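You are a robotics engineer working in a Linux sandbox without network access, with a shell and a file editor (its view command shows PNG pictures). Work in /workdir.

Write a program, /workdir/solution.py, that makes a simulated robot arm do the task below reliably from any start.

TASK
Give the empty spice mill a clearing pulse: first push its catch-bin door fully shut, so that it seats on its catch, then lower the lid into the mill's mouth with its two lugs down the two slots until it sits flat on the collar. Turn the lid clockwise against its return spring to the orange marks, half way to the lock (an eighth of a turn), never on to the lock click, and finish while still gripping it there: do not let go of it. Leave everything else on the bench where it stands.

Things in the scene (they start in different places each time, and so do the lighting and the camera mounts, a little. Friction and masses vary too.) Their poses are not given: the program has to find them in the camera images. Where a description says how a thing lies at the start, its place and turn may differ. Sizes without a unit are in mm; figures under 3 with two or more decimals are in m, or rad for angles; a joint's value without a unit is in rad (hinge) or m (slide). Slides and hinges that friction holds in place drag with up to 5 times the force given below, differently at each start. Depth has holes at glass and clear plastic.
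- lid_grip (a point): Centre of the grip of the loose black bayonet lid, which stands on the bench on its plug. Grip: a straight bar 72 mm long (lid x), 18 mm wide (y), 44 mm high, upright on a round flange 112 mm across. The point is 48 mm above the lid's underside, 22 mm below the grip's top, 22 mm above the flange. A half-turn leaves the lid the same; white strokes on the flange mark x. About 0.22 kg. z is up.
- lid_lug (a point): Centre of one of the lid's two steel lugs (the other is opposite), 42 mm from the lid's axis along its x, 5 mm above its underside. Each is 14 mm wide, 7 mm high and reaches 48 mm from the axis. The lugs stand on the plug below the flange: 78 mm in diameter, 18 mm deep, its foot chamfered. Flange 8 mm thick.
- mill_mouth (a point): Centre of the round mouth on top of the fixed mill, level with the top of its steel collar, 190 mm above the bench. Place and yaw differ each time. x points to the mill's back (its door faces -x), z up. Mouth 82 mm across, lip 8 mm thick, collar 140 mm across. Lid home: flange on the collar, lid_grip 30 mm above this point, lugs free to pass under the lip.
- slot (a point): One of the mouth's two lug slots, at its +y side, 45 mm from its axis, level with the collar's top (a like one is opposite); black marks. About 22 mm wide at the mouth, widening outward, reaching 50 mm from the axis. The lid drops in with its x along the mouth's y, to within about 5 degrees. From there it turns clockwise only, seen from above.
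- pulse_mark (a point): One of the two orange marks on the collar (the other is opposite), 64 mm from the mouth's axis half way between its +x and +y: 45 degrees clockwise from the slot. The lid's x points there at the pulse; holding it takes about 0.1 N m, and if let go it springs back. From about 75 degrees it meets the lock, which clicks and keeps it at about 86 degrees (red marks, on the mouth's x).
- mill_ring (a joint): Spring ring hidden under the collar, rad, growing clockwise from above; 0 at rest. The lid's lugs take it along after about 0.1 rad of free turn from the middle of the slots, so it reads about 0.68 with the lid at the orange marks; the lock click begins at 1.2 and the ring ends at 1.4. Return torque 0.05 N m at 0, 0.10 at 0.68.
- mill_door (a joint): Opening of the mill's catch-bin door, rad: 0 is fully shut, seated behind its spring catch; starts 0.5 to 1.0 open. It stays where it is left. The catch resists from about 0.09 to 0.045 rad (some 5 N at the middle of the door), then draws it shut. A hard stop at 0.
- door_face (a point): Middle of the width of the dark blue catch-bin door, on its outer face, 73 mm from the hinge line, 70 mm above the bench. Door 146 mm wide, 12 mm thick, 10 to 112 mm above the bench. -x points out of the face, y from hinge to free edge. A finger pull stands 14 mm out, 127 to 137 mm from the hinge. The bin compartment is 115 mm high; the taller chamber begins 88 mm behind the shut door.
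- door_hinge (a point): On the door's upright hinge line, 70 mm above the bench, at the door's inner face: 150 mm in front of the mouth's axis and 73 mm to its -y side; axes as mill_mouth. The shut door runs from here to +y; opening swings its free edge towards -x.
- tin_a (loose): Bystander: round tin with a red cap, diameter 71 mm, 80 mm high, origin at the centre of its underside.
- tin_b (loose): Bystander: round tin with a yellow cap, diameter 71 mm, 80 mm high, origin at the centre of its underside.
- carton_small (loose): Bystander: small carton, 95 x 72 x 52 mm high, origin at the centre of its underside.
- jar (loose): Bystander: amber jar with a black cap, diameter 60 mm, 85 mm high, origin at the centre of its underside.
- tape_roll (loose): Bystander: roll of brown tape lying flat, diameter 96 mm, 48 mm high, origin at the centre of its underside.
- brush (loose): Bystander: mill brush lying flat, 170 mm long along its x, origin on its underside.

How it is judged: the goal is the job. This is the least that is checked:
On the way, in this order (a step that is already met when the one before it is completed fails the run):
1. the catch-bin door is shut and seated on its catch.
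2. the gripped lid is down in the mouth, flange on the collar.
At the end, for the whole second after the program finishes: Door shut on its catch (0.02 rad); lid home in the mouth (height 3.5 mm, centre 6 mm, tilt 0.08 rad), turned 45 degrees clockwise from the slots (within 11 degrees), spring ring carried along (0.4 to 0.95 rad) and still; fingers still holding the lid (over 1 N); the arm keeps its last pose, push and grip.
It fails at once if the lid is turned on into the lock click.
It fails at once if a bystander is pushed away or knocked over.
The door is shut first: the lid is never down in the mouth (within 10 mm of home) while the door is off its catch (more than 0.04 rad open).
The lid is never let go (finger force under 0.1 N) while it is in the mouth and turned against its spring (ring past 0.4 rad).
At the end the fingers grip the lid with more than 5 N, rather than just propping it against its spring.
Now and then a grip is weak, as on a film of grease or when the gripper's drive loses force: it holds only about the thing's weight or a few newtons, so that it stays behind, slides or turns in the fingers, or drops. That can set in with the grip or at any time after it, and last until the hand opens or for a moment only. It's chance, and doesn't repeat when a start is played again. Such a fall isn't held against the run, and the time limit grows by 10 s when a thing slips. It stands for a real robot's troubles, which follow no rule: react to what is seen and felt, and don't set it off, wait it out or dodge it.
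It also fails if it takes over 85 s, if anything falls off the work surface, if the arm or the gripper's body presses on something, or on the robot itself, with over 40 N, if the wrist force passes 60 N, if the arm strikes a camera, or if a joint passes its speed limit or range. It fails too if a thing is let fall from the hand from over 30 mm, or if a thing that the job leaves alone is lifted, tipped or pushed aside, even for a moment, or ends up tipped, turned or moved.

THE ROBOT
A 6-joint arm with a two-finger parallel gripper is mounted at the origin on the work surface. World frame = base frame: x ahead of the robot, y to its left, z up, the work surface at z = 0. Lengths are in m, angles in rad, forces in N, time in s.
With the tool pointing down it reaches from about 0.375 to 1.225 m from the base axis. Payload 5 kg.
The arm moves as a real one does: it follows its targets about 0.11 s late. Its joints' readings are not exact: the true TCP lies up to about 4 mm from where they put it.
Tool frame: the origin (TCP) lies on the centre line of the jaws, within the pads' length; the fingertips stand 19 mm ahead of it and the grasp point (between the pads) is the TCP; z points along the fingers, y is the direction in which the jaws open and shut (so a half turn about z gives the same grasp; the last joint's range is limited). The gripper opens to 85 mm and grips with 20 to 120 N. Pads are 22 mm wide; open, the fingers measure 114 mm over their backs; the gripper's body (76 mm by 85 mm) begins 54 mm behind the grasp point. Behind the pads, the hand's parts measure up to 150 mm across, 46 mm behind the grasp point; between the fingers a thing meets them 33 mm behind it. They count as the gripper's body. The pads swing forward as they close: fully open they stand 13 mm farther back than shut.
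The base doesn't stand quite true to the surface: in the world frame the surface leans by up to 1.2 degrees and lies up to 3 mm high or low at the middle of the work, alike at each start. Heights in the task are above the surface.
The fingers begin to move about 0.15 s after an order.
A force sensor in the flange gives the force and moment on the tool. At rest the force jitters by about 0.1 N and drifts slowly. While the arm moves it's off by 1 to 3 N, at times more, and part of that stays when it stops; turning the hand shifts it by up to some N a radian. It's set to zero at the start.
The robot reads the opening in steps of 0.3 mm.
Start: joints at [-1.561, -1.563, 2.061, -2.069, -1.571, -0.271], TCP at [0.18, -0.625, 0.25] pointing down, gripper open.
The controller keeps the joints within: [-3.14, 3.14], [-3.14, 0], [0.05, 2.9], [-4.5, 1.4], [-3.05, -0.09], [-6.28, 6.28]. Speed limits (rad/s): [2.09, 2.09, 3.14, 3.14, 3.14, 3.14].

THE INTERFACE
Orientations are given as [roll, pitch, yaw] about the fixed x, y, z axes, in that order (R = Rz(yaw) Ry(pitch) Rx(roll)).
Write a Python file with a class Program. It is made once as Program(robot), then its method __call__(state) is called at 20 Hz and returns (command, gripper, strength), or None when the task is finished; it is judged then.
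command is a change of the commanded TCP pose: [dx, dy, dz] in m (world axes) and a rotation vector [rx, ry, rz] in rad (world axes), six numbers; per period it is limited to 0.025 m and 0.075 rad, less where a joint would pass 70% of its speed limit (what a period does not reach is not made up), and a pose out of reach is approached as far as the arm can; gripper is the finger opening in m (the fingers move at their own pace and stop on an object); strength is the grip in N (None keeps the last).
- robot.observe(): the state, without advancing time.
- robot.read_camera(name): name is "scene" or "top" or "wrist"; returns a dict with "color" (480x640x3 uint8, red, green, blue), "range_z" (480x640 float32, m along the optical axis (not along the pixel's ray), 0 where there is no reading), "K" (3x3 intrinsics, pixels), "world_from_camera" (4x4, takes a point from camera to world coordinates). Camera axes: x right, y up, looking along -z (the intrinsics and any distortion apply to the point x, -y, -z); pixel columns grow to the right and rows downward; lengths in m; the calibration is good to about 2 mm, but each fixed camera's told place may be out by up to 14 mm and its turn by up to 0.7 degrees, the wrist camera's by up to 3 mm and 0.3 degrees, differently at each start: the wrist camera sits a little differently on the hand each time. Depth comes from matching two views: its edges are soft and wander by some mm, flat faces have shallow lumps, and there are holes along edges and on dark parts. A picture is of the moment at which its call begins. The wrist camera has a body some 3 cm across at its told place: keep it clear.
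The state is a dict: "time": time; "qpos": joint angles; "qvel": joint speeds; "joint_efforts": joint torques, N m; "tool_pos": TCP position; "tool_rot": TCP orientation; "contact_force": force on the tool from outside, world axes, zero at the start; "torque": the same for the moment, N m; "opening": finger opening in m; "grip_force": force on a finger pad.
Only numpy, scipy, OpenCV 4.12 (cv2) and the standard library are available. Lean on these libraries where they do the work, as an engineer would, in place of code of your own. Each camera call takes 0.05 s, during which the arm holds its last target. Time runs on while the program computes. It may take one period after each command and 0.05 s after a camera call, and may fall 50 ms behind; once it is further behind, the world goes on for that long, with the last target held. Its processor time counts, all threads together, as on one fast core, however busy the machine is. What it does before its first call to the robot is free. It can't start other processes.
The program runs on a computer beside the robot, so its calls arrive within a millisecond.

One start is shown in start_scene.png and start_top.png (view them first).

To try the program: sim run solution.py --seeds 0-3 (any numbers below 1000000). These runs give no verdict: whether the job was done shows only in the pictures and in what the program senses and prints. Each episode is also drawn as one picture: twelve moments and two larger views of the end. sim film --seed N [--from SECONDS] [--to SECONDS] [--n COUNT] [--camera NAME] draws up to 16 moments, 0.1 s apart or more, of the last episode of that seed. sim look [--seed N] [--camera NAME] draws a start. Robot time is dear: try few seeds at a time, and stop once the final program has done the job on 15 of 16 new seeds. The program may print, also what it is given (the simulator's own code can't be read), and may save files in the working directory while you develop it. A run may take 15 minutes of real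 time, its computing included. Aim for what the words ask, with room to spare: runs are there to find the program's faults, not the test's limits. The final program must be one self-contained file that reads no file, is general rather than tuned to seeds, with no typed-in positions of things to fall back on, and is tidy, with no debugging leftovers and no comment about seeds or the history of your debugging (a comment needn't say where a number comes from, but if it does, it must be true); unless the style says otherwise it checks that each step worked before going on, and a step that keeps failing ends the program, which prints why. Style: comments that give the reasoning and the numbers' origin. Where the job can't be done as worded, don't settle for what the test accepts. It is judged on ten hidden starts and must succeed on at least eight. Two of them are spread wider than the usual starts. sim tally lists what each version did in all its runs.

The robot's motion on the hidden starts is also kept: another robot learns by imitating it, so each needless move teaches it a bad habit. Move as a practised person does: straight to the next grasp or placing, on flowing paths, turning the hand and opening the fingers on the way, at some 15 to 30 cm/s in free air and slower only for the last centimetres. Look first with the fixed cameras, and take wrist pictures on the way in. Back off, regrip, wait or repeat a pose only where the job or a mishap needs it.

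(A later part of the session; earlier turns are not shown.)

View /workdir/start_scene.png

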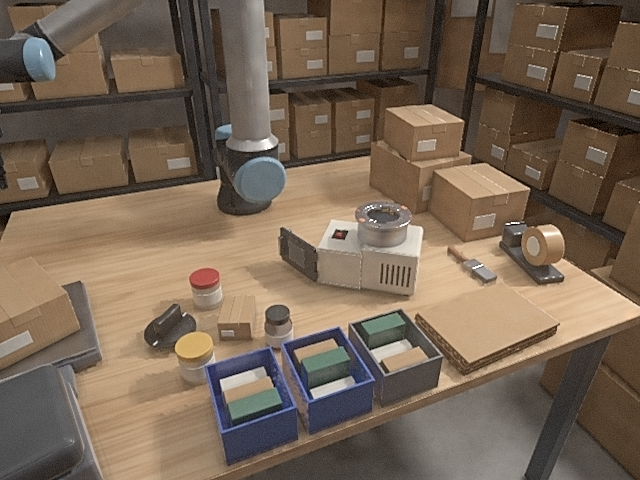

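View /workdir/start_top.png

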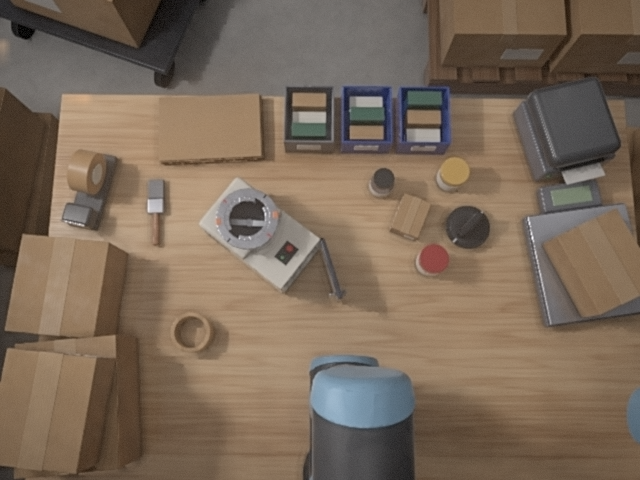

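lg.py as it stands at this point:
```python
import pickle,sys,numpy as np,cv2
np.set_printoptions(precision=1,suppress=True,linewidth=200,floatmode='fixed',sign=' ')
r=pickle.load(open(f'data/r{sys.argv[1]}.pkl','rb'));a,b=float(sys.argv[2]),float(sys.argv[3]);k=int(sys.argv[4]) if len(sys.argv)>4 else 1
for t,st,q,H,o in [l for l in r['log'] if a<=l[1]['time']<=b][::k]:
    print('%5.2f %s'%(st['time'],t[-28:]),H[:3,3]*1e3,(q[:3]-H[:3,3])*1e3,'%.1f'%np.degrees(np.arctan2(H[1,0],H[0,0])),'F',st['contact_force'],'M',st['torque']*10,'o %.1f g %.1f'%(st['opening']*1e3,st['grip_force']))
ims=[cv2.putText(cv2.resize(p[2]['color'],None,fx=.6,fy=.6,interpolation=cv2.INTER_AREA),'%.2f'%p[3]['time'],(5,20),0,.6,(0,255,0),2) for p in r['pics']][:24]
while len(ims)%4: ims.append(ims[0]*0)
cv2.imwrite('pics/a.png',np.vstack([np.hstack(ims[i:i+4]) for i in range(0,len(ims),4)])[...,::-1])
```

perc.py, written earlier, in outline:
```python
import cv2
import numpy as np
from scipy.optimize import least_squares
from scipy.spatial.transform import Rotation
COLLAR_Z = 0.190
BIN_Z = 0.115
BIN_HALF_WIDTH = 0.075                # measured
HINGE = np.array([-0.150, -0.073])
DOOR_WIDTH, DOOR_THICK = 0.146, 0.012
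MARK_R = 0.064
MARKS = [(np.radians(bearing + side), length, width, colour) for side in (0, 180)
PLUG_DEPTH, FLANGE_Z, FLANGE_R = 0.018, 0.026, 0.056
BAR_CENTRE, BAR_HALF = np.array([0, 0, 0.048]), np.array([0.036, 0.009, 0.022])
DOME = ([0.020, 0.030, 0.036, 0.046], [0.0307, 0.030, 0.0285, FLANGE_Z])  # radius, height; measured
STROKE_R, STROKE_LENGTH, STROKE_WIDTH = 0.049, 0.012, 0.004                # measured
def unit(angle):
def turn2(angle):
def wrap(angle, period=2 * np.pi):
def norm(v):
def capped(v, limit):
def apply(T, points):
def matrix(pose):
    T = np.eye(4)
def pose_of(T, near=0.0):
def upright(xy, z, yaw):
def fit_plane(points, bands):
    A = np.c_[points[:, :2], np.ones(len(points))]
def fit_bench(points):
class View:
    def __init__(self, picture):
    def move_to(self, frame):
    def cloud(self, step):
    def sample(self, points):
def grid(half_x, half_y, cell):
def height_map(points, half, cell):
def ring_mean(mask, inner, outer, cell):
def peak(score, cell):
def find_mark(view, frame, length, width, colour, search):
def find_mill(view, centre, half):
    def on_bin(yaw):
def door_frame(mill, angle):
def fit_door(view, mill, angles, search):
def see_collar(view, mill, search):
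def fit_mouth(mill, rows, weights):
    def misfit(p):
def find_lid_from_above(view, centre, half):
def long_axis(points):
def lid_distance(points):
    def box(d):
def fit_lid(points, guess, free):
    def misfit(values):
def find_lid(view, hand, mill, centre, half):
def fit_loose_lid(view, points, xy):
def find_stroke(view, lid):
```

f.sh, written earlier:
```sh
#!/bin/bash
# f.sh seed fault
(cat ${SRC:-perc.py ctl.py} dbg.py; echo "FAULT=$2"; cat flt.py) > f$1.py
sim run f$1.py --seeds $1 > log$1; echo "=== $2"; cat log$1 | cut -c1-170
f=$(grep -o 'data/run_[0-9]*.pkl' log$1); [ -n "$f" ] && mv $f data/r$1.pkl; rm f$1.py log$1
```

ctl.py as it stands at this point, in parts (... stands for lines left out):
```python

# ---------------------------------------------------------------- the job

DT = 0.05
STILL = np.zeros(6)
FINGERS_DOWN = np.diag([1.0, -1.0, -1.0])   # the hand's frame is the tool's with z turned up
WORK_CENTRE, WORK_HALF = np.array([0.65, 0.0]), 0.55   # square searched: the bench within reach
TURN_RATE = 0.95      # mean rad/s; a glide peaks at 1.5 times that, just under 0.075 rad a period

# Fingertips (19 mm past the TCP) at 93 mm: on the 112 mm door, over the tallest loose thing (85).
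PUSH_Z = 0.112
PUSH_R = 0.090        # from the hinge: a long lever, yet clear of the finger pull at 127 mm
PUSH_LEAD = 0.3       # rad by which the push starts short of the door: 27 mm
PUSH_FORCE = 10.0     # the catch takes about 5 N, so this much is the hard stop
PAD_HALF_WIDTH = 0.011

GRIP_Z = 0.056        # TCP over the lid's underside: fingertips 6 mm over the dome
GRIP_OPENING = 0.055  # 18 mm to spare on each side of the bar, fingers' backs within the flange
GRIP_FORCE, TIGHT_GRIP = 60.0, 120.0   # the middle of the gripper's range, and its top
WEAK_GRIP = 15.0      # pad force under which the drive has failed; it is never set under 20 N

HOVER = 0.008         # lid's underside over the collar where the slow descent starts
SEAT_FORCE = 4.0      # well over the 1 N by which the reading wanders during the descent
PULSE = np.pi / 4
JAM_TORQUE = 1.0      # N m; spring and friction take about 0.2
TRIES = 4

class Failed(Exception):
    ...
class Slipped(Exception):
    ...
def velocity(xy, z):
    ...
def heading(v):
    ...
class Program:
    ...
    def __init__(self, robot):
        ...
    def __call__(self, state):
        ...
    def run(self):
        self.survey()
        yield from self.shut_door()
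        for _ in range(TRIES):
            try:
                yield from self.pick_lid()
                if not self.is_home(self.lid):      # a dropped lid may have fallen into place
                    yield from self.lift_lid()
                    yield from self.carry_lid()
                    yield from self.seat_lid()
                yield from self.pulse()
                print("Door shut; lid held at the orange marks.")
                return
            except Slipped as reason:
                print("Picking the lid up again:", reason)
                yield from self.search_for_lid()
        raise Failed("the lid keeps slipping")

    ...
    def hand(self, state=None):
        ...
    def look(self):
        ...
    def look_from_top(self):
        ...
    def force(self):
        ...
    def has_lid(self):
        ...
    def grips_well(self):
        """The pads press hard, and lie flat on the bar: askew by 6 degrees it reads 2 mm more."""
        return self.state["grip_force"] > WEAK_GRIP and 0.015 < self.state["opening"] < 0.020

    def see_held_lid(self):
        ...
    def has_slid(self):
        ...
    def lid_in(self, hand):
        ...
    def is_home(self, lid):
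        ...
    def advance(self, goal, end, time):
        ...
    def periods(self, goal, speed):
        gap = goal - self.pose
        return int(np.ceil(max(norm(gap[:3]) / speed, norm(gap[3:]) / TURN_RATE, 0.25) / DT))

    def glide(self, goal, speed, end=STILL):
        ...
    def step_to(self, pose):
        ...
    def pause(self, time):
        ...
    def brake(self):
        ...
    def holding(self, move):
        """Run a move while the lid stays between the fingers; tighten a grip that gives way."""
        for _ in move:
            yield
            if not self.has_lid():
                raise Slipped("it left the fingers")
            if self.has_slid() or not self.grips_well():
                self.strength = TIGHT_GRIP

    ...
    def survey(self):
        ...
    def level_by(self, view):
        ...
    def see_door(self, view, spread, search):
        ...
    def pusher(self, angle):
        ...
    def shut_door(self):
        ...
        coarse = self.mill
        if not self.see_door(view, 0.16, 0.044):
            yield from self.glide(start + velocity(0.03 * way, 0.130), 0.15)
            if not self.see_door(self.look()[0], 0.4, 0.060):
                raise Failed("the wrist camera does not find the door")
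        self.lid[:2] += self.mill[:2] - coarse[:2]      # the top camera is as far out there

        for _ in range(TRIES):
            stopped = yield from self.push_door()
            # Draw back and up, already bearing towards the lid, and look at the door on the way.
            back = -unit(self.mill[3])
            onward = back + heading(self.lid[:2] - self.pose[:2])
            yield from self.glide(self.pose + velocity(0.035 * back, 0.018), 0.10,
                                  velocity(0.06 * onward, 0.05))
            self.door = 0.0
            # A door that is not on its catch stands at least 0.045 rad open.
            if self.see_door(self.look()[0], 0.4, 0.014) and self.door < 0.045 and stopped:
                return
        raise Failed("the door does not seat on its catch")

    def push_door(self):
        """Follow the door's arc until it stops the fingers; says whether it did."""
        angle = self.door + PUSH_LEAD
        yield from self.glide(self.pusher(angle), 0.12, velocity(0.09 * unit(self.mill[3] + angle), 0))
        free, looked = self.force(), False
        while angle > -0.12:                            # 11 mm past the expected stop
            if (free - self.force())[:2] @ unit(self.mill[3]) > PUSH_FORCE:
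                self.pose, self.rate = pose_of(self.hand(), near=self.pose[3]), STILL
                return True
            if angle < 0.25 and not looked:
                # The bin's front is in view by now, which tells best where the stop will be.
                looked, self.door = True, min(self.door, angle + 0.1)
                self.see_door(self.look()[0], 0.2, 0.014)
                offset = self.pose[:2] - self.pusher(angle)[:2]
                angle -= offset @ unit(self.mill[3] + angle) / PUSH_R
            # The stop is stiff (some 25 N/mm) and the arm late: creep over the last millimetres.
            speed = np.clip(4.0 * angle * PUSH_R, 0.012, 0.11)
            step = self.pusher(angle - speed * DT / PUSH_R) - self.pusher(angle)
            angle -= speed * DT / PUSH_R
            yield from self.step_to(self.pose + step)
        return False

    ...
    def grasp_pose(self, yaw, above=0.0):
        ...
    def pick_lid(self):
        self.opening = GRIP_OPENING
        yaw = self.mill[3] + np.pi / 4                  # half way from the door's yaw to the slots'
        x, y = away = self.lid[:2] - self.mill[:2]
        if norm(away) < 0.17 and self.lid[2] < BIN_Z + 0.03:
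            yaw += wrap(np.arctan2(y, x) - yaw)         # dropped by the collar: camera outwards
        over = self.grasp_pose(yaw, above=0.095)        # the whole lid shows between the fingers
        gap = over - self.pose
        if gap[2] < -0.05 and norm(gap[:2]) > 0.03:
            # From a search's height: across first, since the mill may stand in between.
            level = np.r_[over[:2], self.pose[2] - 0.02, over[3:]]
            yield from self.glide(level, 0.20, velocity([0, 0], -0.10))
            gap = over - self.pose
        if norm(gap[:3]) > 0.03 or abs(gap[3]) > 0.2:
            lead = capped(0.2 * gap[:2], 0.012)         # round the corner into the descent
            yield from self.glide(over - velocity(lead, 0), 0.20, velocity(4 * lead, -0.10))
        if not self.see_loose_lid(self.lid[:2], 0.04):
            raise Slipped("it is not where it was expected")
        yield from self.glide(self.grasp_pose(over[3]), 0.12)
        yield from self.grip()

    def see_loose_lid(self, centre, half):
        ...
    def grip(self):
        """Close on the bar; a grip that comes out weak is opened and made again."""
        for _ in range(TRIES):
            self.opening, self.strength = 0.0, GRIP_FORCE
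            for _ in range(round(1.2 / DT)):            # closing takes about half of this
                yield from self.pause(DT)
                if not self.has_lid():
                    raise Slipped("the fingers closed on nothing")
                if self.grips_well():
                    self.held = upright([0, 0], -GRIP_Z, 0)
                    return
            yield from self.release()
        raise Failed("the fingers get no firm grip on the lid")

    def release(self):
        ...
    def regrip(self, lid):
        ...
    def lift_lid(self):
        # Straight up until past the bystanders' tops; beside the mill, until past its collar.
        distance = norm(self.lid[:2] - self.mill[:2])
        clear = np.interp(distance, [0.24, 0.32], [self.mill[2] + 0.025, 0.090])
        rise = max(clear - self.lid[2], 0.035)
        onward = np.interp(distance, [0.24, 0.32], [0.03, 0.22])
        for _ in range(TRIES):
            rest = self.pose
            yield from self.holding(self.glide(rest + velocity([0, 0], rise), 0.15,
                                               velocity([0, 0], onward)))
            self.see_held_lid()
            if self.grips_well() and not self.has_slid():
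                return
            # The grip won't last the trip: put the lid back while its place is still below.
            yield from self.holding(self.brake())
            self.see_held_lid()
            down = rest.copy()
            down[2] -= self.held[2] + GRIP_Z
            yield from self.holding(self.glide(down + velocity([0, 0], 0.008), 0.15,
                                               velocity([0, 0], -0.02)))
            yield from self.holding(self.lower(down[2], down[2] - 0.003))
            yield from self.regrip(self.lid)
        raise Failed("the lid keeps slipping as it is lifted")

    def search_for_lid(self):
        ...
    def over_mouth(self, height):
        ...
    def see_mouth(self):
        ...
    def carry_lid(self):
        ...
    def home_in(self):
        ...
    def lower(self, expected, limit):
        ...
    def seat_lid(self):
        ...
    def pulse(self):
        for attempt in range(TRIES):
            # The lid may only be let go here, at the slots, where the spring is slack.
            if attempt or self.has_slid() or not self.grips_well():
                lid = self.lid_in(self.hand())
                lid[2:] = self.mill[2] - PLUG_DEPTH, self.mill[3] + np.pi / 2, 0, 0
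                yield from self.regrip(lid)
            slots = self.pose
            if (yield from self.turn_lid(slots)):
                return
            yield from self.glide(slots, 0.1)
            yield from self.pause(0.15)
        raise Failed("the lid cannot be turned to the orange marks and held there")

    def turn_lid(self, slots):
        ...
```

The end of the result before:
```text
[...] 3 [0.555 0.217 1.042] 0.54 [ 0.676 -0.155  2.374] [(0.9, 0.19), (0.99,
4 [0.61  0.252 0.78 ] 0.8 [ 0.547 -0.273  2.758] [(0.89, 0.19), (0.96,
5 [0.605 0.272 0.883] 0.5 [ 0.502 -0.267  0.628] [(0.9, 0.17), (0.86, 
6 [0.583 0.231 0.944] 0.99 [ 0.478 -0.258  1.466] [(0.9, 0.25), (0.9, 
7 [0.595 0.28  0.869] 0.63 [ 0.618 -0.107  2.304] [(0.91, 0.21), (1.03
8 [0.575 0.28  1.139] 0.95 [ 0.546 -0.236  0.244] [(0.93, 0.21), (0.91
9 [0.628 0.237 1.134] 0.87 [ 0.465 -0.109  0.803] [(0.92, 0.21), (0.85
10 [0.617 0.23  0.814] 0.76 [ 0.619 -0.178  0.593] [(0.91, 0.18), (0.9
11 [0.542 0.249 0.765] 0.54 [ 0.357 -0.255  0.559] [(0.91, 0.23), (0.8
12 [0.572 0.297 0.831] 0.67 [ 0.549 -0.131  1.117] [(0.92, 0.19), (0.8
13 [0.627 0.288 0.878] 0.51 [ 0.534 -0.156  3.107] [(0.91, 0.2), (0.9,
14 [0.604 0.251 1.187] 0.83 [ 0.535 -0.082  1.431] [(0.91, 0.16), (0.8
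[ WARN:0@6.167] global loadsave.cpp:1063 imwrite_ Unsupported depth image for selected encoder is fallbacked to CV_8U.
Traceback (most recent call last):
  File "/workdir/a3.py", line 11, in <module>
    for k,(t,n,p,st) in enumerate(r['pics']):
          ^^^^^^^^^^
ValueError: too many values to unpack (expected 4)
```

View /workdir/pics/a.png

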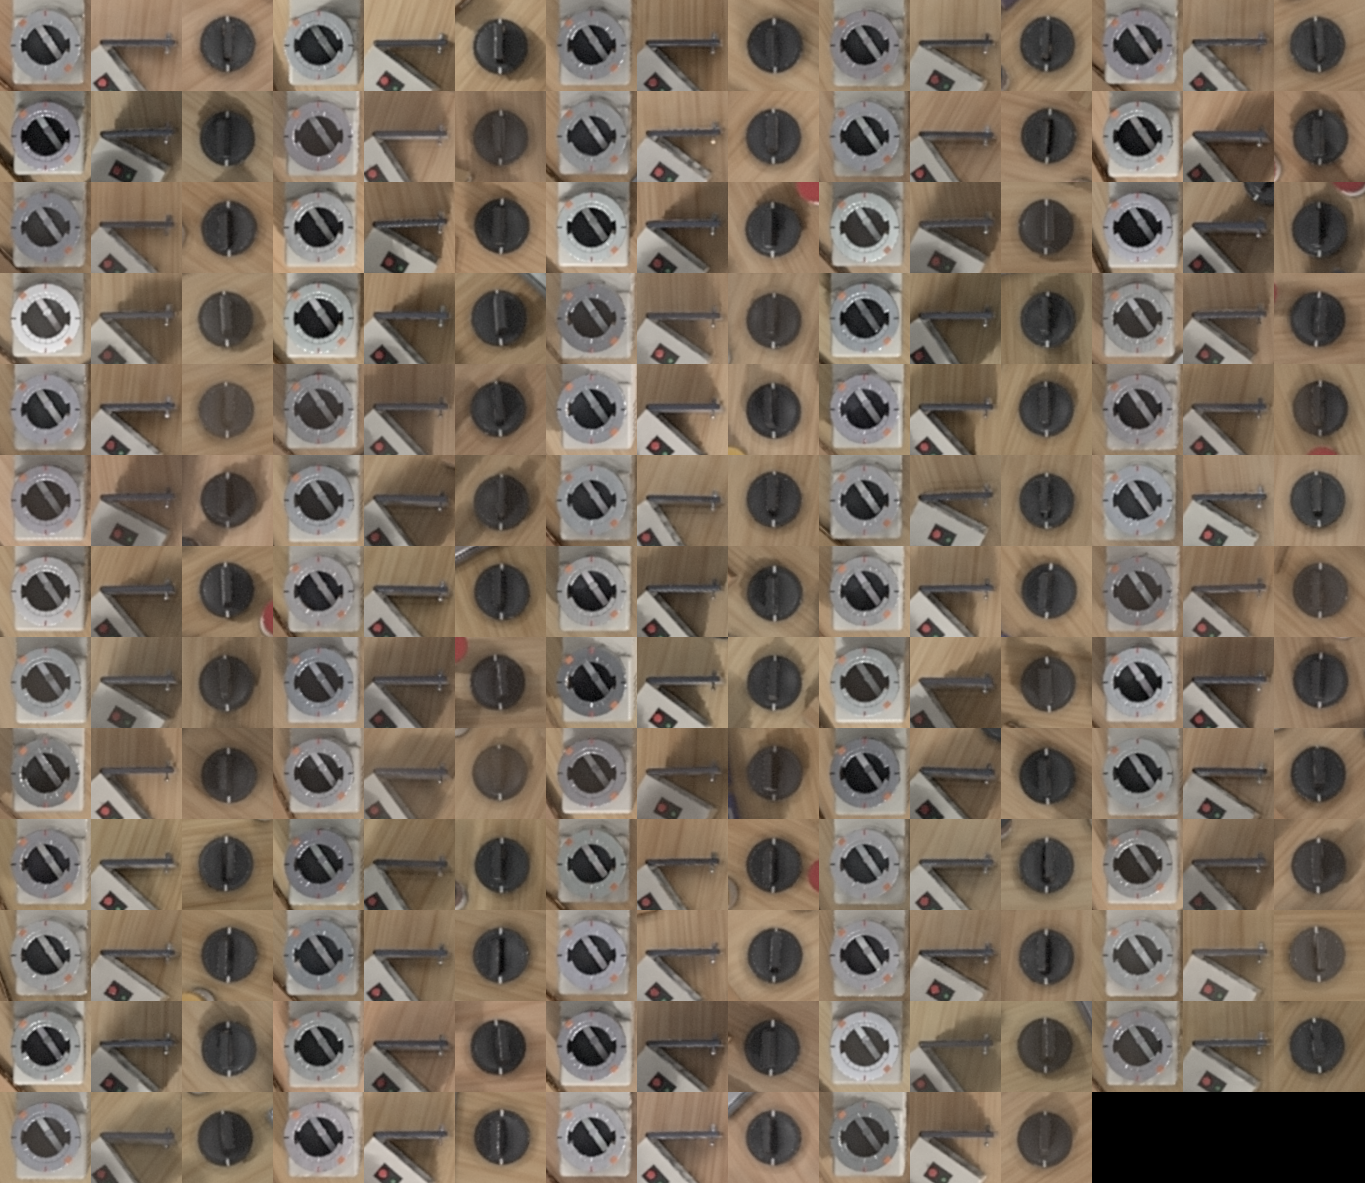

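```bash
cd /workdir; (./f.sh 20 "('drop','lift_lid',0,.5)" >o1 & ./f.sh 42 "('drop','carry_lid',.6,.4)" >o2 & ./f.sh 24 "('drop','lift_lid',.4,.04)" >o3 & wait); (./f.sh 25 "('drop','seat_lid',0.05,.4)" >o4 & ./f.sh 26 "('off','seat_lid',0,.005)" >o5 &  ./f.sh 27 "('drop','carry_lid',2.2,.4)" >o6 & wait); cat o[1-6] | grep -v ' door \|data/run\|1 run\|printed'
```

```text
=== ('drop','lift_lid',0,.5)
seed 20: ran (19.85 s)
  peaks (forces smoothed over 0.04 s; joint_speed as a share of its limit): {'wrist_N': 20.18, 'joint_speed': 0.51}
      7.85 lid True [ 0.622 -0.236  0.002  2.828  0.     0.   ] [-0.968  1.214]
      9.75 held [  0.   0. -56.   0.] lid-mill [  53.668 -488.425 -122.504] 0 g 59
    Picking the lid up again: it left the fingers
      10.45 lid True [ 0.621 -0.236  0.003  2.836  0.     0.   ] [-0.374  0.56 ]
      10.85 lid True [ 0.622 -0.235  0.003  2.853  0.     0.   ] [0.257 0.411]
      12.75 held [  0.383  -0.759 -55.873   0.   ] lid-mill [  53.238 -486.503 -122.569] 0 g 59
      14.95 held [  0.33   -0.755 -55.829   0.   ] lid-mill [ 23.954 -56.574  38.741] 0 g 59
      15.25 held [  0.398  -0.753 -55.952   0.   ] lid-mill [ 13.714 -27.915  31.113] 4 g 59
      15.55 held [  0.369  -0.76  -55.915   0.   ] lid-mill [ 4.605 -8.907 19.16 ] 7 g 59
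      17.35 held [  0.594  -0.639 -55.985   0.   ] lid-mill [ -0.111   0.02  -17.951] 9 g 60
      18.50 held [  0.352  -0.566 -55.847   0.   ] lid-mill [  0.328  -0.401 -17.76 ] 9 g 60
    Door shut; lid held at the orange marks.
seed 20 drawn, picture: /workdir/pics/film_89_20.png
=== ('drop','carry_lid',.6,.4)
seed 42: ran (20.82 s, 0.07 s of it while the program computed)
  peaks (forces smoothed over 0.04 s; joint_speed as a share of its limit): {'wrist_N': 13.41, 'joint_speed': 0.43}
      7.27 lid True [ 0.691 -0.135  0.001  1.351  0.     0.   ] [-4.318 -5.123]
      9.17 held [  0.088   0.706 -55.96    0.   ] lid-mill [  87.376 -385.296 -122.746] 0 g 59
    Picking the lid up again: it left the fingers
      11.02 lid True [ 0.652  0.062 -0.001  2.931  0.     0.   ] [-39.441 196.802]
      12.32 lid True [ 0.655  0.062 -0.     2.939  0.     0.   ] [3.116 0.372]
      15.07 held [ -0.375   0.234 -56.31    0.   ] lid-mill [  52.236 -188.704   17.947] 0 g 58
      15.87 held [ -0.493   0.201 -56.169   0.   ] lid-mill [ 31.404 -52.971  38.862] 0 g 58
      16.17 held [ -0.622   0.194 -56.091   0.   ] lid-mill [ 17.745 -25.296  32.299] 4 g 58
      16.47 held [ -0.509   0.218 -56.157   0.   ] lid-mill [ 5.854 -7.886 19.78 ] 7 g 58
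      18.32 held [ -0.5     0.286 -56.089   0.   ] lid-mill [  0.025  -0.06  -18.283] 9 g 59
      19.47 held [ -0.527   0.312 -56.165   0.   ] lid-mill [ -0.232  -0.106 -18.124] 9 g 59
    Door shut; lid held at the orange marks.
seed 42 drawn, picture: /workdir/pics/film_87_42.png
=== ('drop','lift_lid',.4,.04)
seed 24: ran (16.51 s, 0.06 s of it while the program computed)
  peaks (forces smoothed over 0.04 s; joint_speed as a share of its limit): {'wrist_N': 15.8, 'joint_speed': 0.43}
      7.31 lid True [ 0.414 -0.263  0.002  1.182  0.     0.   ] [-5.329 -2.665]
      9.21 held [ -0.414   2.019 -56.251   0.   ] lid-mill [-159.681 -514.791 -123.003] 0 g 59
      11.61 held [ -0.273   1.895 -56.451   0.   ] lid-mill [  6.31  -60.95   38.489] 0 g 59
      11.91 held [ -0.275   1.916 -56.449   0.   ] lid-mill [  7.881 -26.315  32.244] 3 g 59
      12.21 held [ -0.365   1.907 -56.373   0.   ] lid-mill [ 3.214 -7.924 19.726] 6 g 59
      14.01 held [ -0.401   1.974 -56.356   0.   ] lid-mill [  0.008  -0.086 -18.081] 8 g 59
      15.16 held [ -0.512   1.988 -56.162   0.   ] lid-mill [ -0.874   0.929 -17.676] 8 g 59
    Door shut; lid held at the orange marks.
seed 24 drawn, picture: /workdir/pics/film_88_24.png
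=== ('drop','seat_lid',0.05,.4)
seed 25: ran (15.91 s, 0.06 s of it while the program computed)
  peaks (forces smoothed over 0.04 s; joint_speed as a share of its limit): {'wrist_N': 23.29, 'joint_speed': 0.43}
      7.11 lid True [ 0.664 -0.144  0.002  1.732  0.     0.   ] [-3.72  -2.183]
      9.01 held [  0.41    1.06  -55.754   0.   ] lid-mill [ 105.37  -360.476 -122.406] 0 g 59
      10.76 held [  0.264   0.928 -55.582   0.   ] lid-mill [ 29.686 -53.841  38.958] 0 g 59
      11.06 held [  0.359   0.933 -55.695   0.   ] lid-mill [ 14.86  -24.643  32.03 ] 4 g 59
      11.36 held [ -0.032   1.175 -59.265   0.   ] lid-mill [ 4.902 -7.987 16.063] 7 g 65
      12.41 held [  0.136   1.261 -73.384   0.   ] lid-mill [  1.003   0.13  -18.402] 9 g 59
    Renewing a weak or slipped grip.
      14.56 held [  0.047   1.324 -56.327   0.   ] lid-mill [ -0.207  -0.039 -18.135] 9 g 60
    Door shut; lid held at the orange marks.
seed 25 drawn, picture: /workdir/pics/film_90_25.png
=== ('off','seat_lid',0,.005)
seed 26: ran (18.31 s, 0.06 s of it while the program computed)
  peaks (forces smoothed over 0.04 s; joint_speed as a share of its limit): {'wrist_N': 31.95, 'joint_speed': 0.43}
      7.91 lid True [ 0.573 -0.317  0.002  2.161  0.     0.   ] [1.089 2.353]
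      9.81 held [ -0.295  -0.383 -56.094   0.   ] lid-mill [ -10.598 -549.176 -122.849] 0 g 59
      12.26 held [ -0.181  -0.437 -56.203   0.   ] lid-mill [ 19.919 -57.945  38.572] 0 g 59
      12.56 held [ -0.182  -0.421 -56.237   0.   ] lid-mill [ 10.956 -30.485  31.834] 3 g 59
      12.86 held [ -0.355  -0.438 -56.002   0.   ] lid-mill [ 3.902 -9.742 19.756] 6 g 59
      13.76 held [  0.002  -0.31  -56.27    0.   ] lid-mill [-0.329  0.128 -2.343] 8 g 64
      14.06 held [ -0.272  -0.418 -56.064   0.   ] lid-mill [-0.081 -0.038  4.046] 8 g 59
      15.81 held [ -0.256  -0.363 -56.102   0.   ] lid-mill [  0.011  -0.053 -18.086] 9 g 60
      16.96 held [ -0.322  -0.211 -56.241   0.   ] lid-mill [ -0.299  -0.593 -18.243] 9 g 59
    Door shut; lid held at the orange marks.
seed 26 drawn, picture: /workdir/pics/film_91_26.png
=== ('drop','carry_lid',2.2,.4)
seed 27: ran (24.96 s, 0.11 s of it while the program computed)
  peaks (forces smoothed over 0.04 s; joint_speed as a share of its limit): {'wrist_N': 21.51, 'joint_speed': 0.45}
      7.96 lid True [ 0.501 -0.323  0.001  1.758  0.     0.   ] [-4.135 -1.496]
      9.86 held [ -0.943  -2.431 -56.173   0.   ] lid-mill [ -97.074 -562.756 -123.003] 0 g 59
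      12.41 held [  0.007  -2.746 -93.618   0.   ] lid-mill [  9.923 -59.727   1.435] 0 g 59
      12.71 held [ 16.493   0.547 -96.941 173.508] lid-mill [ -7.758 -23.658  -3.813] 3 g 59
    Picking the lid up again: it left the fingers
      13.31 lid True [ 0.612  0.19   0.188  0.247 -0.055 -0.008] [111.03  512.653]
      15.81 lid True [0.612 0.176 0.188 2.82  0.    0.   ] [  0.255 -13.685]
      17.41 held [  0.796  -1.857 -56.597   0.   ] lid-mill [ 14.719 -67.033  19.716] 6 g 59
      20.41 held [  0.904  -1.87  -56.657   0.   ] lid-mill [-0.175 -0.262 29.843] 6 g 59
      20.71 held [  0.708  -1.882 -56.373   0.   ] lid-mill [-0.012 -0.041 24.756] 7 g 59
      22.46 held [  0.942  -1.843 -56.349   0.   ] lid-mill [ -0.236   0.115 -17.799] 8 g 60
      23.61 held [  0.794  -1.79  -56.342   0.   ] lid-mill [  0.913  -0.911 -17.934] 8 g 59
    Door shut; lid held at the orange marks.
seed 27 drawn, picture: /workdir/pics/film_92_27.png
```

```bash
cd /workdir; python3 lg.py 25 10.9 13.6 | cut -c1-150; python3 lg.py 27 0 0 >/dev/null
```

View /workdir/pics/film_87_42.png

```text
10.91 carry_lid/holding [ 581.0  176.5  281.8] [-7.7 13.7 -5.3] 143.8 F [ 1.2  0.3 -0.6] M [-1.5 -0.1 -0.1] o 17.1 g 58.8
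10.96 carry_lid/holding [ 578.7  180.8  280.4] [-7.7 13.6 -6.3] 143.8 F [ 1.4  0.9 -0.8] M [-1.1  0.1  0.1] o 17.1 g 58.8
11.01 carry_lid/holding [ 576.2  185.3  278.5] [-7.4 12.9 -7.0] 143.8 F [ 0.2  0.3 -1.4] M [-0.7  0.4 -0.0] o 17.1 g 58.8
11.06 carry_lid/holding [ 573.6  189.6  276.4] [-6.9 11.9 -7.4] 143.8 F [ 1.3  0.8 -1.4] M [-0.5  0.5  0.1] o 17.1 g 58.8
11.16 carry_lid/holding [ 569.6  196.3  272.4] [-4.7  8.2 -6.1] 143.7 F [ 1.0  1.4 -0.8] M [-1.0  0.4  0.0] o 17.1 g 58.6
11.21 carry_lid/holding [ 568.3  198.7  270.8] [-5.0  8.3 -7.0] 143.7 F [ 2.2 -0.2 -0.9] M [-1.2  0.2 -0.0] o 17.7 g 30.8
11.26 carry_lid/holding [ 566.7  201.4  268.8] [-4.8  7.8 -7.4] 143.7 F [ 1.3  1.0 -0.8] M [-0.8  0.3  0.0] o 17.7 g 15.1
11.31 carry_lid/holding [ 565.1  204.1  266.4] [-4.2  6.9 -7.4] 143.6 F [ 0.1  1.0 -0.9] M [-0.7  0.3  0.0] o 17.1 g 65.3
11.36 carry_lid/holding [ 563.5  206.6  263.9] [-3.6  5.8 -6.4] 143.6 F [ 0.9  1.6 -0.7] M [-0.4  0.5 -0.0] o 17.1 g 65.3
11.46 carry_lid/holding [ 561.2  210.0  259.8] [-2.0  3.5 -3.1] 143.5 F [ 0.6  0.9 -1.3] M [-0.7  0.7 -0.0] o 17.1 g 65.3
11.51 carry_lid/holding [ 560.5  211.2  258.7] [-1.7  3.0 -2.2] 143.5 F [ 1.3  0.5 -0.8] M [-0.8  0.3  0.0] o 17.1 g 65.3
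11.56 carry_lid/holding [ 559.8  212.3  257.6] [-1.2  2.2 -1.8] 143.5 F [ 0.9  0.9 -0.5] M [-0.6  0.4 -0.0] o 17.1 g 65.3
11.61 seat_lid/holding [ 559.2  213.2  256.9] [-0.6  1.2 -2.0] 143.5 F [ 1.0  1.4 -1.0] M [-0.5  0.7  0.0] o 17.1 g 65.3
11.66 seat_lid/holding [ 558.9  213.9  256.3] [-0.2  0.6 -2.4] 143.5 F [ 0.9  1.2 -0.9] M [-0.5  0.7 -0.0] o 17.1 g 65.3
11.71 seat_lid/holding [ 558.7  214.2  255.6] [-0.0  0.2 -2.7] 143.5 F [ 1.1  1.1 -0.7] M [-0.7  0.6 -0.1] o 17.1 g 65.3
11.76 seat_lid/holding [ 558.6  214.4  254.7] [ 0.0  0.1 -2.9] 143.5 F [ 1.3  1.2 -0.6] M [-0.8  0.5  0.0] o 17.1 g 59.0
11.81 seat_lid/holding [ 558.6  214.4  253.7] [ 0.1  0.0 -2.9] 143.5 F [ 1.0  1.4 -0.4] M [-0.8  0.4 -0.0] o 17.1 g 59.0
11.86 seat_lid/holding [ 558.5  214.4  252.8] [ 0.1  0.0 -2.9] 143.5 F [ 0.5  1.2 -1.0] M [-1.0  0.3  0.1] o 17.1 g 59.0
11.91 seat_lid/holding [ 558.5  214.4  251.8] [ 0.1  0.0 -2.9] 143.5 F [ 0.8  0.8 -1.3] M [-0.9  0.3 -0.1] o 17.1 g 59.0
11.96 seat_lid/holding [ 558.6  214.4  250.8] [ 0.1  0.0 -3.0] 143.5 F [ 1.0  1.7  0.5] M [-0.9  0.4  0.1] o 17.1 g 59.0
12.01 seat_lid/holding [ 558.6  214.5  249.9] [ 0.0 -0.0 -3.1] 143.5 F [ 0.5  0.7  0.9] M [-1.5  0.3  0.1] o 17.1 g 59.0
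12.06 seat_lid/holding [ 558.6  214.4  248.9] [ 0.0  0.0 -3.1] 143.5 F [ 0.4  1.2  0.6] M [-0.8  0.4  0.0] o 17.1 g 59.0
12.11 seat_lid/holding [ 558.6  214.5  247.9] [ 0.0  0.0 -3.1] 143.5 F [ 0.3  1.0  0.0] M [-0.9  0.3  0.0] o 17.1 g 59.0
12.16 seat_lid/holding [ 558.6  214.5  246.9] [ 0.0 -0.0 -3.1] 143.5 F [ 1.1  1.6  0.6] M [-0.9  0.4 -0.0] o 17.1 g 59.0
12.21 seat_lid/holding [ 558.6  214.5  245.9] [ 0.0 -0.0 -3.1] 143.5 F [ 1.0  1.4  1.2] M [-1.0  0.4  0.1] o 17.1 g 59.0
12.26 seat_lid/holding [ 558.6  214.5  244.9] [-0.0  0.0 -3.1] 143.5 F [ 0.3  1.4  0.3] M [-1.0  0.4  0.0] o 17.1 g 59.0
12.31 seat_lid/holding [ 558.6  214.4  243.9] [-0.0  0.0 -3.1] 143.5 F [ 0.1  1.3  0.4] M [-0.9  0.3  0.1] o 17.1 g 59.0
12.36 seat_lid/holding [ 559.1  214.5  243.6] [-0.5 -0.0  0.0] 143.5 F [-8.5  0.5 31.5] M [-1.8 25.3  0.6] o 17.1 g 59.0
12.41 pulse/regrip/release/pause [ 559.6  214.5  243.5] [-1.0 -0.1  0.1] 143.5 F [-4.5  0.4 26.2] M [-2.5 16.9  0.4] o 17.1 g 59.0
12.51 pulse/regrip/release/pause [ 559.2  214.5  243.8] [-0.5 -0.0 -0.2] 143.5 F [ 1.3  1.3  3.9] M [-1.2 -0.9  0.0] o 16.3 g 61.1
12.56 pulse/regrip/release/pause [ 559.0  214.5  243.8] [-0.3 -0.0 -0.2] 143.5 F [ 1.4  1.2  2.9] M [-1.3 -0.7 -0.0] o 16.3 g 61.0
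12.61 pulse/regrip/release/pause [ 558.9  214.5  243.8] [-0.2 -0.0 -0.2] 143.5 F [ 1.3  1.2  2.5] M [-1.3 -0.8 -0.0] o 16.3 g 61.0
12.66 pulse/regrip/release/pause [ 558.7  214.5  243.7] [-0.1 -0.0 -0.1] 143.5 F [ 0.7  1.0  0.3] M [-0.8  0.5 -0.0] o 22.3 g 0.0
12.71 pulse/regrip/release/pause [ 558.7  214.5  243.6] [-0.0 -0.0 -0.0] 143.5 F [ 0.5  0.9  0.5] M [-0.9  0.4  0.0] o 29.6 g 0.0
12.76 pulse/regrip/glide [ 558.7  214.5  243.6] [ 0.0 -0.1 -1.8] 143.5 F [ 0.4  1.2  0.6] M [-0.9  0.4  0.0] o 37.3 g 0.0
12.81 pulse/regrip/glide [ 558.7  214.5  243.6] [ 0.1 -0.3 -5.9] 143.5 F [ 0.8  1.3  1.4] M [-0.9  0.4  0.1] o 44.6 g 0.0
12.86 pulse/regrip/glide [ 558.8  214.4  242.9] [  0.1  -0.5 -10.3] 143.5 F [ 0.7  1.3  2.1] M [-0.7  0.4 -0.0] o 52.2 g 0.0
12.91 pulse/regrip/glide [ 558.9  214.3  240.8] [  0.0  -0.6 -12.5] 143.5 F [ 0.2  1.2  1.9] M [-0.8  0.3  0.1] o 54.9 g 0.0
12.96 pulse/regrip/glide [ 559.0  214.1  237.3] [ -0.0  -0.5 -10.7] 143.5 F [ 0.1  1.0  0.5] M [-0.9  0.3  0.0] o 54.9 g 0.0
13.01 pulse/regrip/grip/pause [ 559.0  213.9  233.1] [ 0.0 -0.3 -6.6] 143.5 F [ 0.6  0.5 -0.4] M [-0.9  0.3  0.1] o 54.9 g 0.0
13.06 pulse/regrip/grip/pause [ 558.9  213.8  229.7] [ 0.1 -0.1 -3.2] 143.5 F [ 0.2  1.6 -0.1] M [-0.8  0.4  0.0] o 54.9 g 0.0
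13.11 pulse/regrip/grip/pause [ 558.8  213.7  227.8] [ 0.2 -0.0 -1.2] 143.5 F [ 0.2  1.2 -0.1] M [-1.0  0.4  0.1] o 54.9 g 0.0
13.16 pulse/regrip/grip/pause [ 558.8  213.6  226.9] [ 0.2 -0.0 -0.4] 143.5 F [ 0.4  1.2  0.1] M [-0.9  0.2  0.1] o 54.9 g 0.0
13.21 pulse/regrip/grip/pause [ 558.9  213.6  226.7] [ 0.1 -0.0 -0.1] 143.5 F [ 0.5  1.3  0.5] M [-0.8  0.2  0.0] o 49.2 g 0.0
13.26 pulse/regrip/grip/pause [ 558.9  213.6  226.6] [ 0.1  0.0 -0.0] 143.5 F [ 0.8  0.9  0.7] M [-0.8  0.2  0.0] o 41.9 g 0.0
13.31 pulse/regrip/grip/pause [ 558.9  213.6  226.6] [ 0.0  0.0 -0.0] 143.5 F [ 0.5  0.9  0.4] M [-0.8  0.3  0.0] o 34.3 g 0.0
13.36 pulse/regrip/grip/pause [ 559.0  213.6  226.6] [ 0.0 -0.0  0.0] 143.5 F [ 0.5  1.3  0.5] M [-0.8  0.3  0.1] o 26.7 g 0.0
13.41 pulse/regrip/grip/pause [ 559.0  213.6  226.6] [ 0.0  0.0  0.0] 143.5 F [ 1.2  1.3  1.0] M [ 2.1 -2.4 -0.2] o 19.3 g 1.4
13.46 pulse/turn_lid [ 559.2  213.6  226.9] [-0.2 -0.0 -0.3] 143.5 F [ 1.0  1.7  2.8] M [-1.2  0.6  0.0] o 17.1 g 59.3
13.51 pulse/turn_lid [ 559.2  213.6  226.8] [-0.2 -0.0 -0.3] 143.5 F [ 1.3  1.1  3.3] M [-2.4 -0.2  0.3] o 17.1 g 59.4
13.56 pulse/turn_lid [ 559.2  213.6  226.8] [-0.2  0.0 -0.3] 143.3 F [ 1.0  0.9  3.6] M [-4.1 -0.2  0.5] o 17.1 g 59.3
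```

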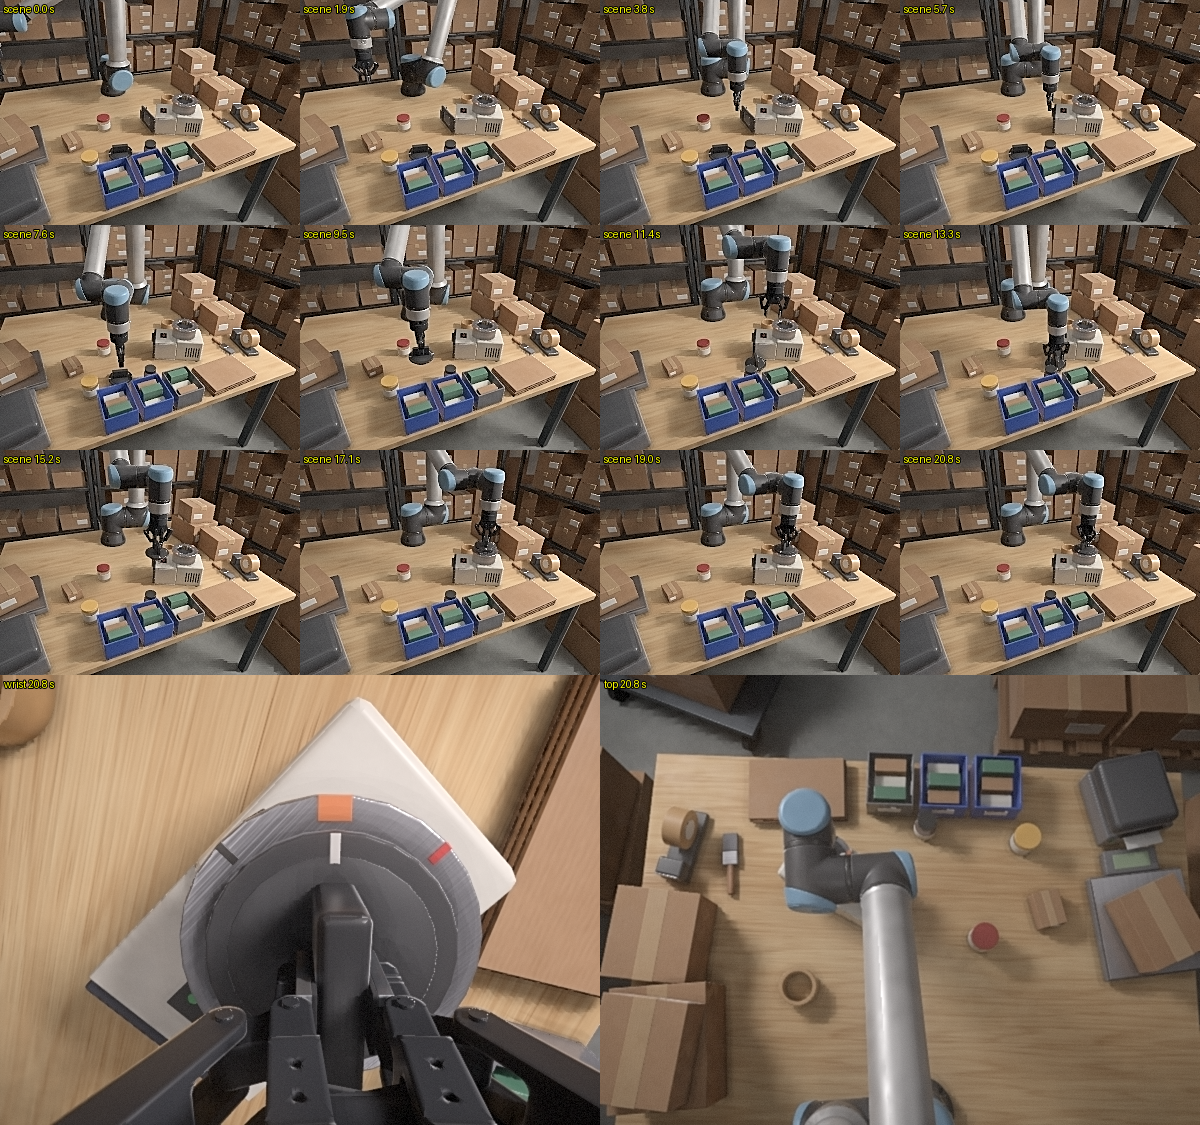

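```bash
cd /workdir; python3 - <<'E'
import re
def rep(s,a,b):
    assert s.count(a)==1,a
    return s.replace(a,b)
s=open('ctl.py').read()
s=s.replace("velocity(","linear(")
s=rep(s,'''def linear(xy, z):
''','''def linear(xy, z):
    """An offset or rate of a pose, with no turn in it."""
''')
s=rep(s,'''TURN_RATE = 0.95      # mean rad/s; a glide peaks at 1.5 times that, just under 0.075 rad a period
''','''# Mean rad/s. A glide peaks at 1.5 times these: under the 0.075 rad a period allowed to the hand,
# and under 70 % of the speed limits of the base and of the last joint.
HAND_RATE, BASE_RATE, WRIST_RATE = 0.95, 0.85, 1.25
''')
s=rep(s,'''        return int(np.ceil(max(norm(gap[:3]) / speed, norm(gap[3:]) / TURN_RATE, 0.25) / DT))
''','''        swing = wrap(np.arctan2(goal[1], goal[0]) - np.arctan2(self.pose[1], self.pose[0]))
        time = max(norm(gap[:3]) / speed, norm(gap[3:]) / HAND_RATE, abs(swing) / BASE_RATE,
                   abs(gap[3] - swing) / WRIST_RATE, 0.25)
        return int(np.ceil(time / DT))
''')
s=rep(s,'''WEAK_GRIP = 15.0      # pad force under which the drive has failed; it is never set under 20 N
''','''LEAST_GRIP = 15.0     # pad force to turn and finish with: three times the 5 N asked for
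''')
s=rep(s,'''        """The pads press hard, and lie flat on the bar: askew by 6 degrees it reads 2 mm more."""
        return self.state["grip_force"] > WEAK_GRIP and 0.015 < self.state["opening"] < 0.020
''','''        """The pads press on the bar and lie flat on it: 6 degrees askew, it reads 2 mm wider."""
        return self.state["grip_force"] > LEAST_GRIP and 0.015 < self.state["opening"] < 0.020

    def grips_fully(self):
        """A sound grip reads within a few N of the force ordered; one that gives way sags."""
        return self.grips_well() and self.state["grip_force"] > 0.75 * self.strength
''')
s=rep(s,'''            if self.has_slid() or not self.grips_well():
                self.strength''','''            if self.has_slid() or not self.grips_fully():
                self.strength''')
s=rep(s,'''        for _ in range(TRIES):
            self.opening, self.strength = 0.0, GRIP_FORCE
            for _ in range(round(1.2 / DT)):            # closing takes about half of this
''','''        for attempt in range(TRIES):
            self.opening, self.strength = 0.0, GRIP_FORCE
            for _ in range(round(0.8 / DT)):            # closing takes about 0.45 s
''')
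s=rep(s,'''                if self.grips_well():
                    self.held''','''                if self.grips_fully() or (attempt > 0 and self.grips_well()):
                    self.held''')
s=rep(s,"if self.grips_well() and not self.has_slid():","if self.grips_fully() and not self.has_slid():")
s=rep(s,"# The grip won't last the trip:","# The grip may not last the trip:")
s=rep(s,"if attempt or self.has_slid() or not self.grips_well():","if attempt or self.has_slid() or not self.grips_fully():")
s=rep(s,'''        for _ in range(TRIES):
            stopped = yield from self.push_door()''','''        for attempt in range(TRIES):                    # harder each time, for a stiff catch
            stopped = yield from self.push_door(PUSH_FORCE + 4.0 * attempt)''')
s=rep(s,"def push_door(self):","def push_door(self, force):")
s=rep(s,"@ unit(self.mill[3]) > PUSH_FORCE:","@ unit(self.mill[3]) > force:")
s=rep(s,'''        yaw = self.mill[3] + np.pi / 4                  # half way from the door's yaw to the slots'
''','''        yaw = (self.pose[3] + self.mill[3] + np.pi / 2) / 2     # half way round to the slots
''')
s=rep(s,"yaw += wrap(np.arctan2(y, x) - yaw)         # dropped by the collar: camera outwards","yaw += wrap(np.arctan2(y, x) - yaw)         # dropped beside the collar: camera outwards")
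open('ctl.py','w').write(s)
import pickle,numpy as np
from perc import unit
for i in list(range(1,15))+[20,22,24,25,26,27,42]:
    r=pickle.load(open(f'data/r{i}.pkl','rb'));p=[l for l in r['log'] if 'push_door/step' in l[0]]
    f=np.array([(p[0][1]['contact_force']-l[1]['contact_force'])[:2]@unit(r['mill'][3]) for l in p]);print(i,f[:-3].max().round(1),end='; ')
E
(cat perc.py ctl.py; cat <<'E'
class Program(Program):
    def run(s):
        s.survey()
        yield from s.glide(upright([.31,-.06],.2,.4),.23)
        yield from s.glide(upright([.31,-.02],.112,.4),.12)
        yield from s.pause(.4);print(s.pose,pose_of(s.hand()),s.state['qpos'])
E
) > p.py; sim run p.py --seeds 4
```

```text
1 4.8; 2 6.1; 3 4.4; 4 2.4; 5 3.6; 6 5.2; 7 3.0; 8 4.0; 9 4.9; 10 5.9; 11 6.2; 12 4.4; 13 6.9; 14 4.2; 20 4.9; 22 8.1; 24 5.1; 25 3.9; 26 5.2; 27 8.6; 42 2.5; seed 4: ran (5.21 s, 0.06 s of it while the program computed)
  peaks (forces smoothed over 0.04 s; joint_speed as a share of its limit): {'wrist_N': 0.87, 'joint_speed': 0.29}
  printed:
    [ 0.31  -0.02   0.112  0.4    0.     0.   ] [ 3.09989823e-01 -2.00015623e-02  1.11999594e-01  3.99992475e-01
      1.81521405e-05  1.66453489e-05] [-0.67952019 -2.13259133  2.75628994 -2.18603325 -1.55710395 -1.07957075]
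seed 4 drawn, picture: /workdir/pics/film_93_4.png
1 run
```

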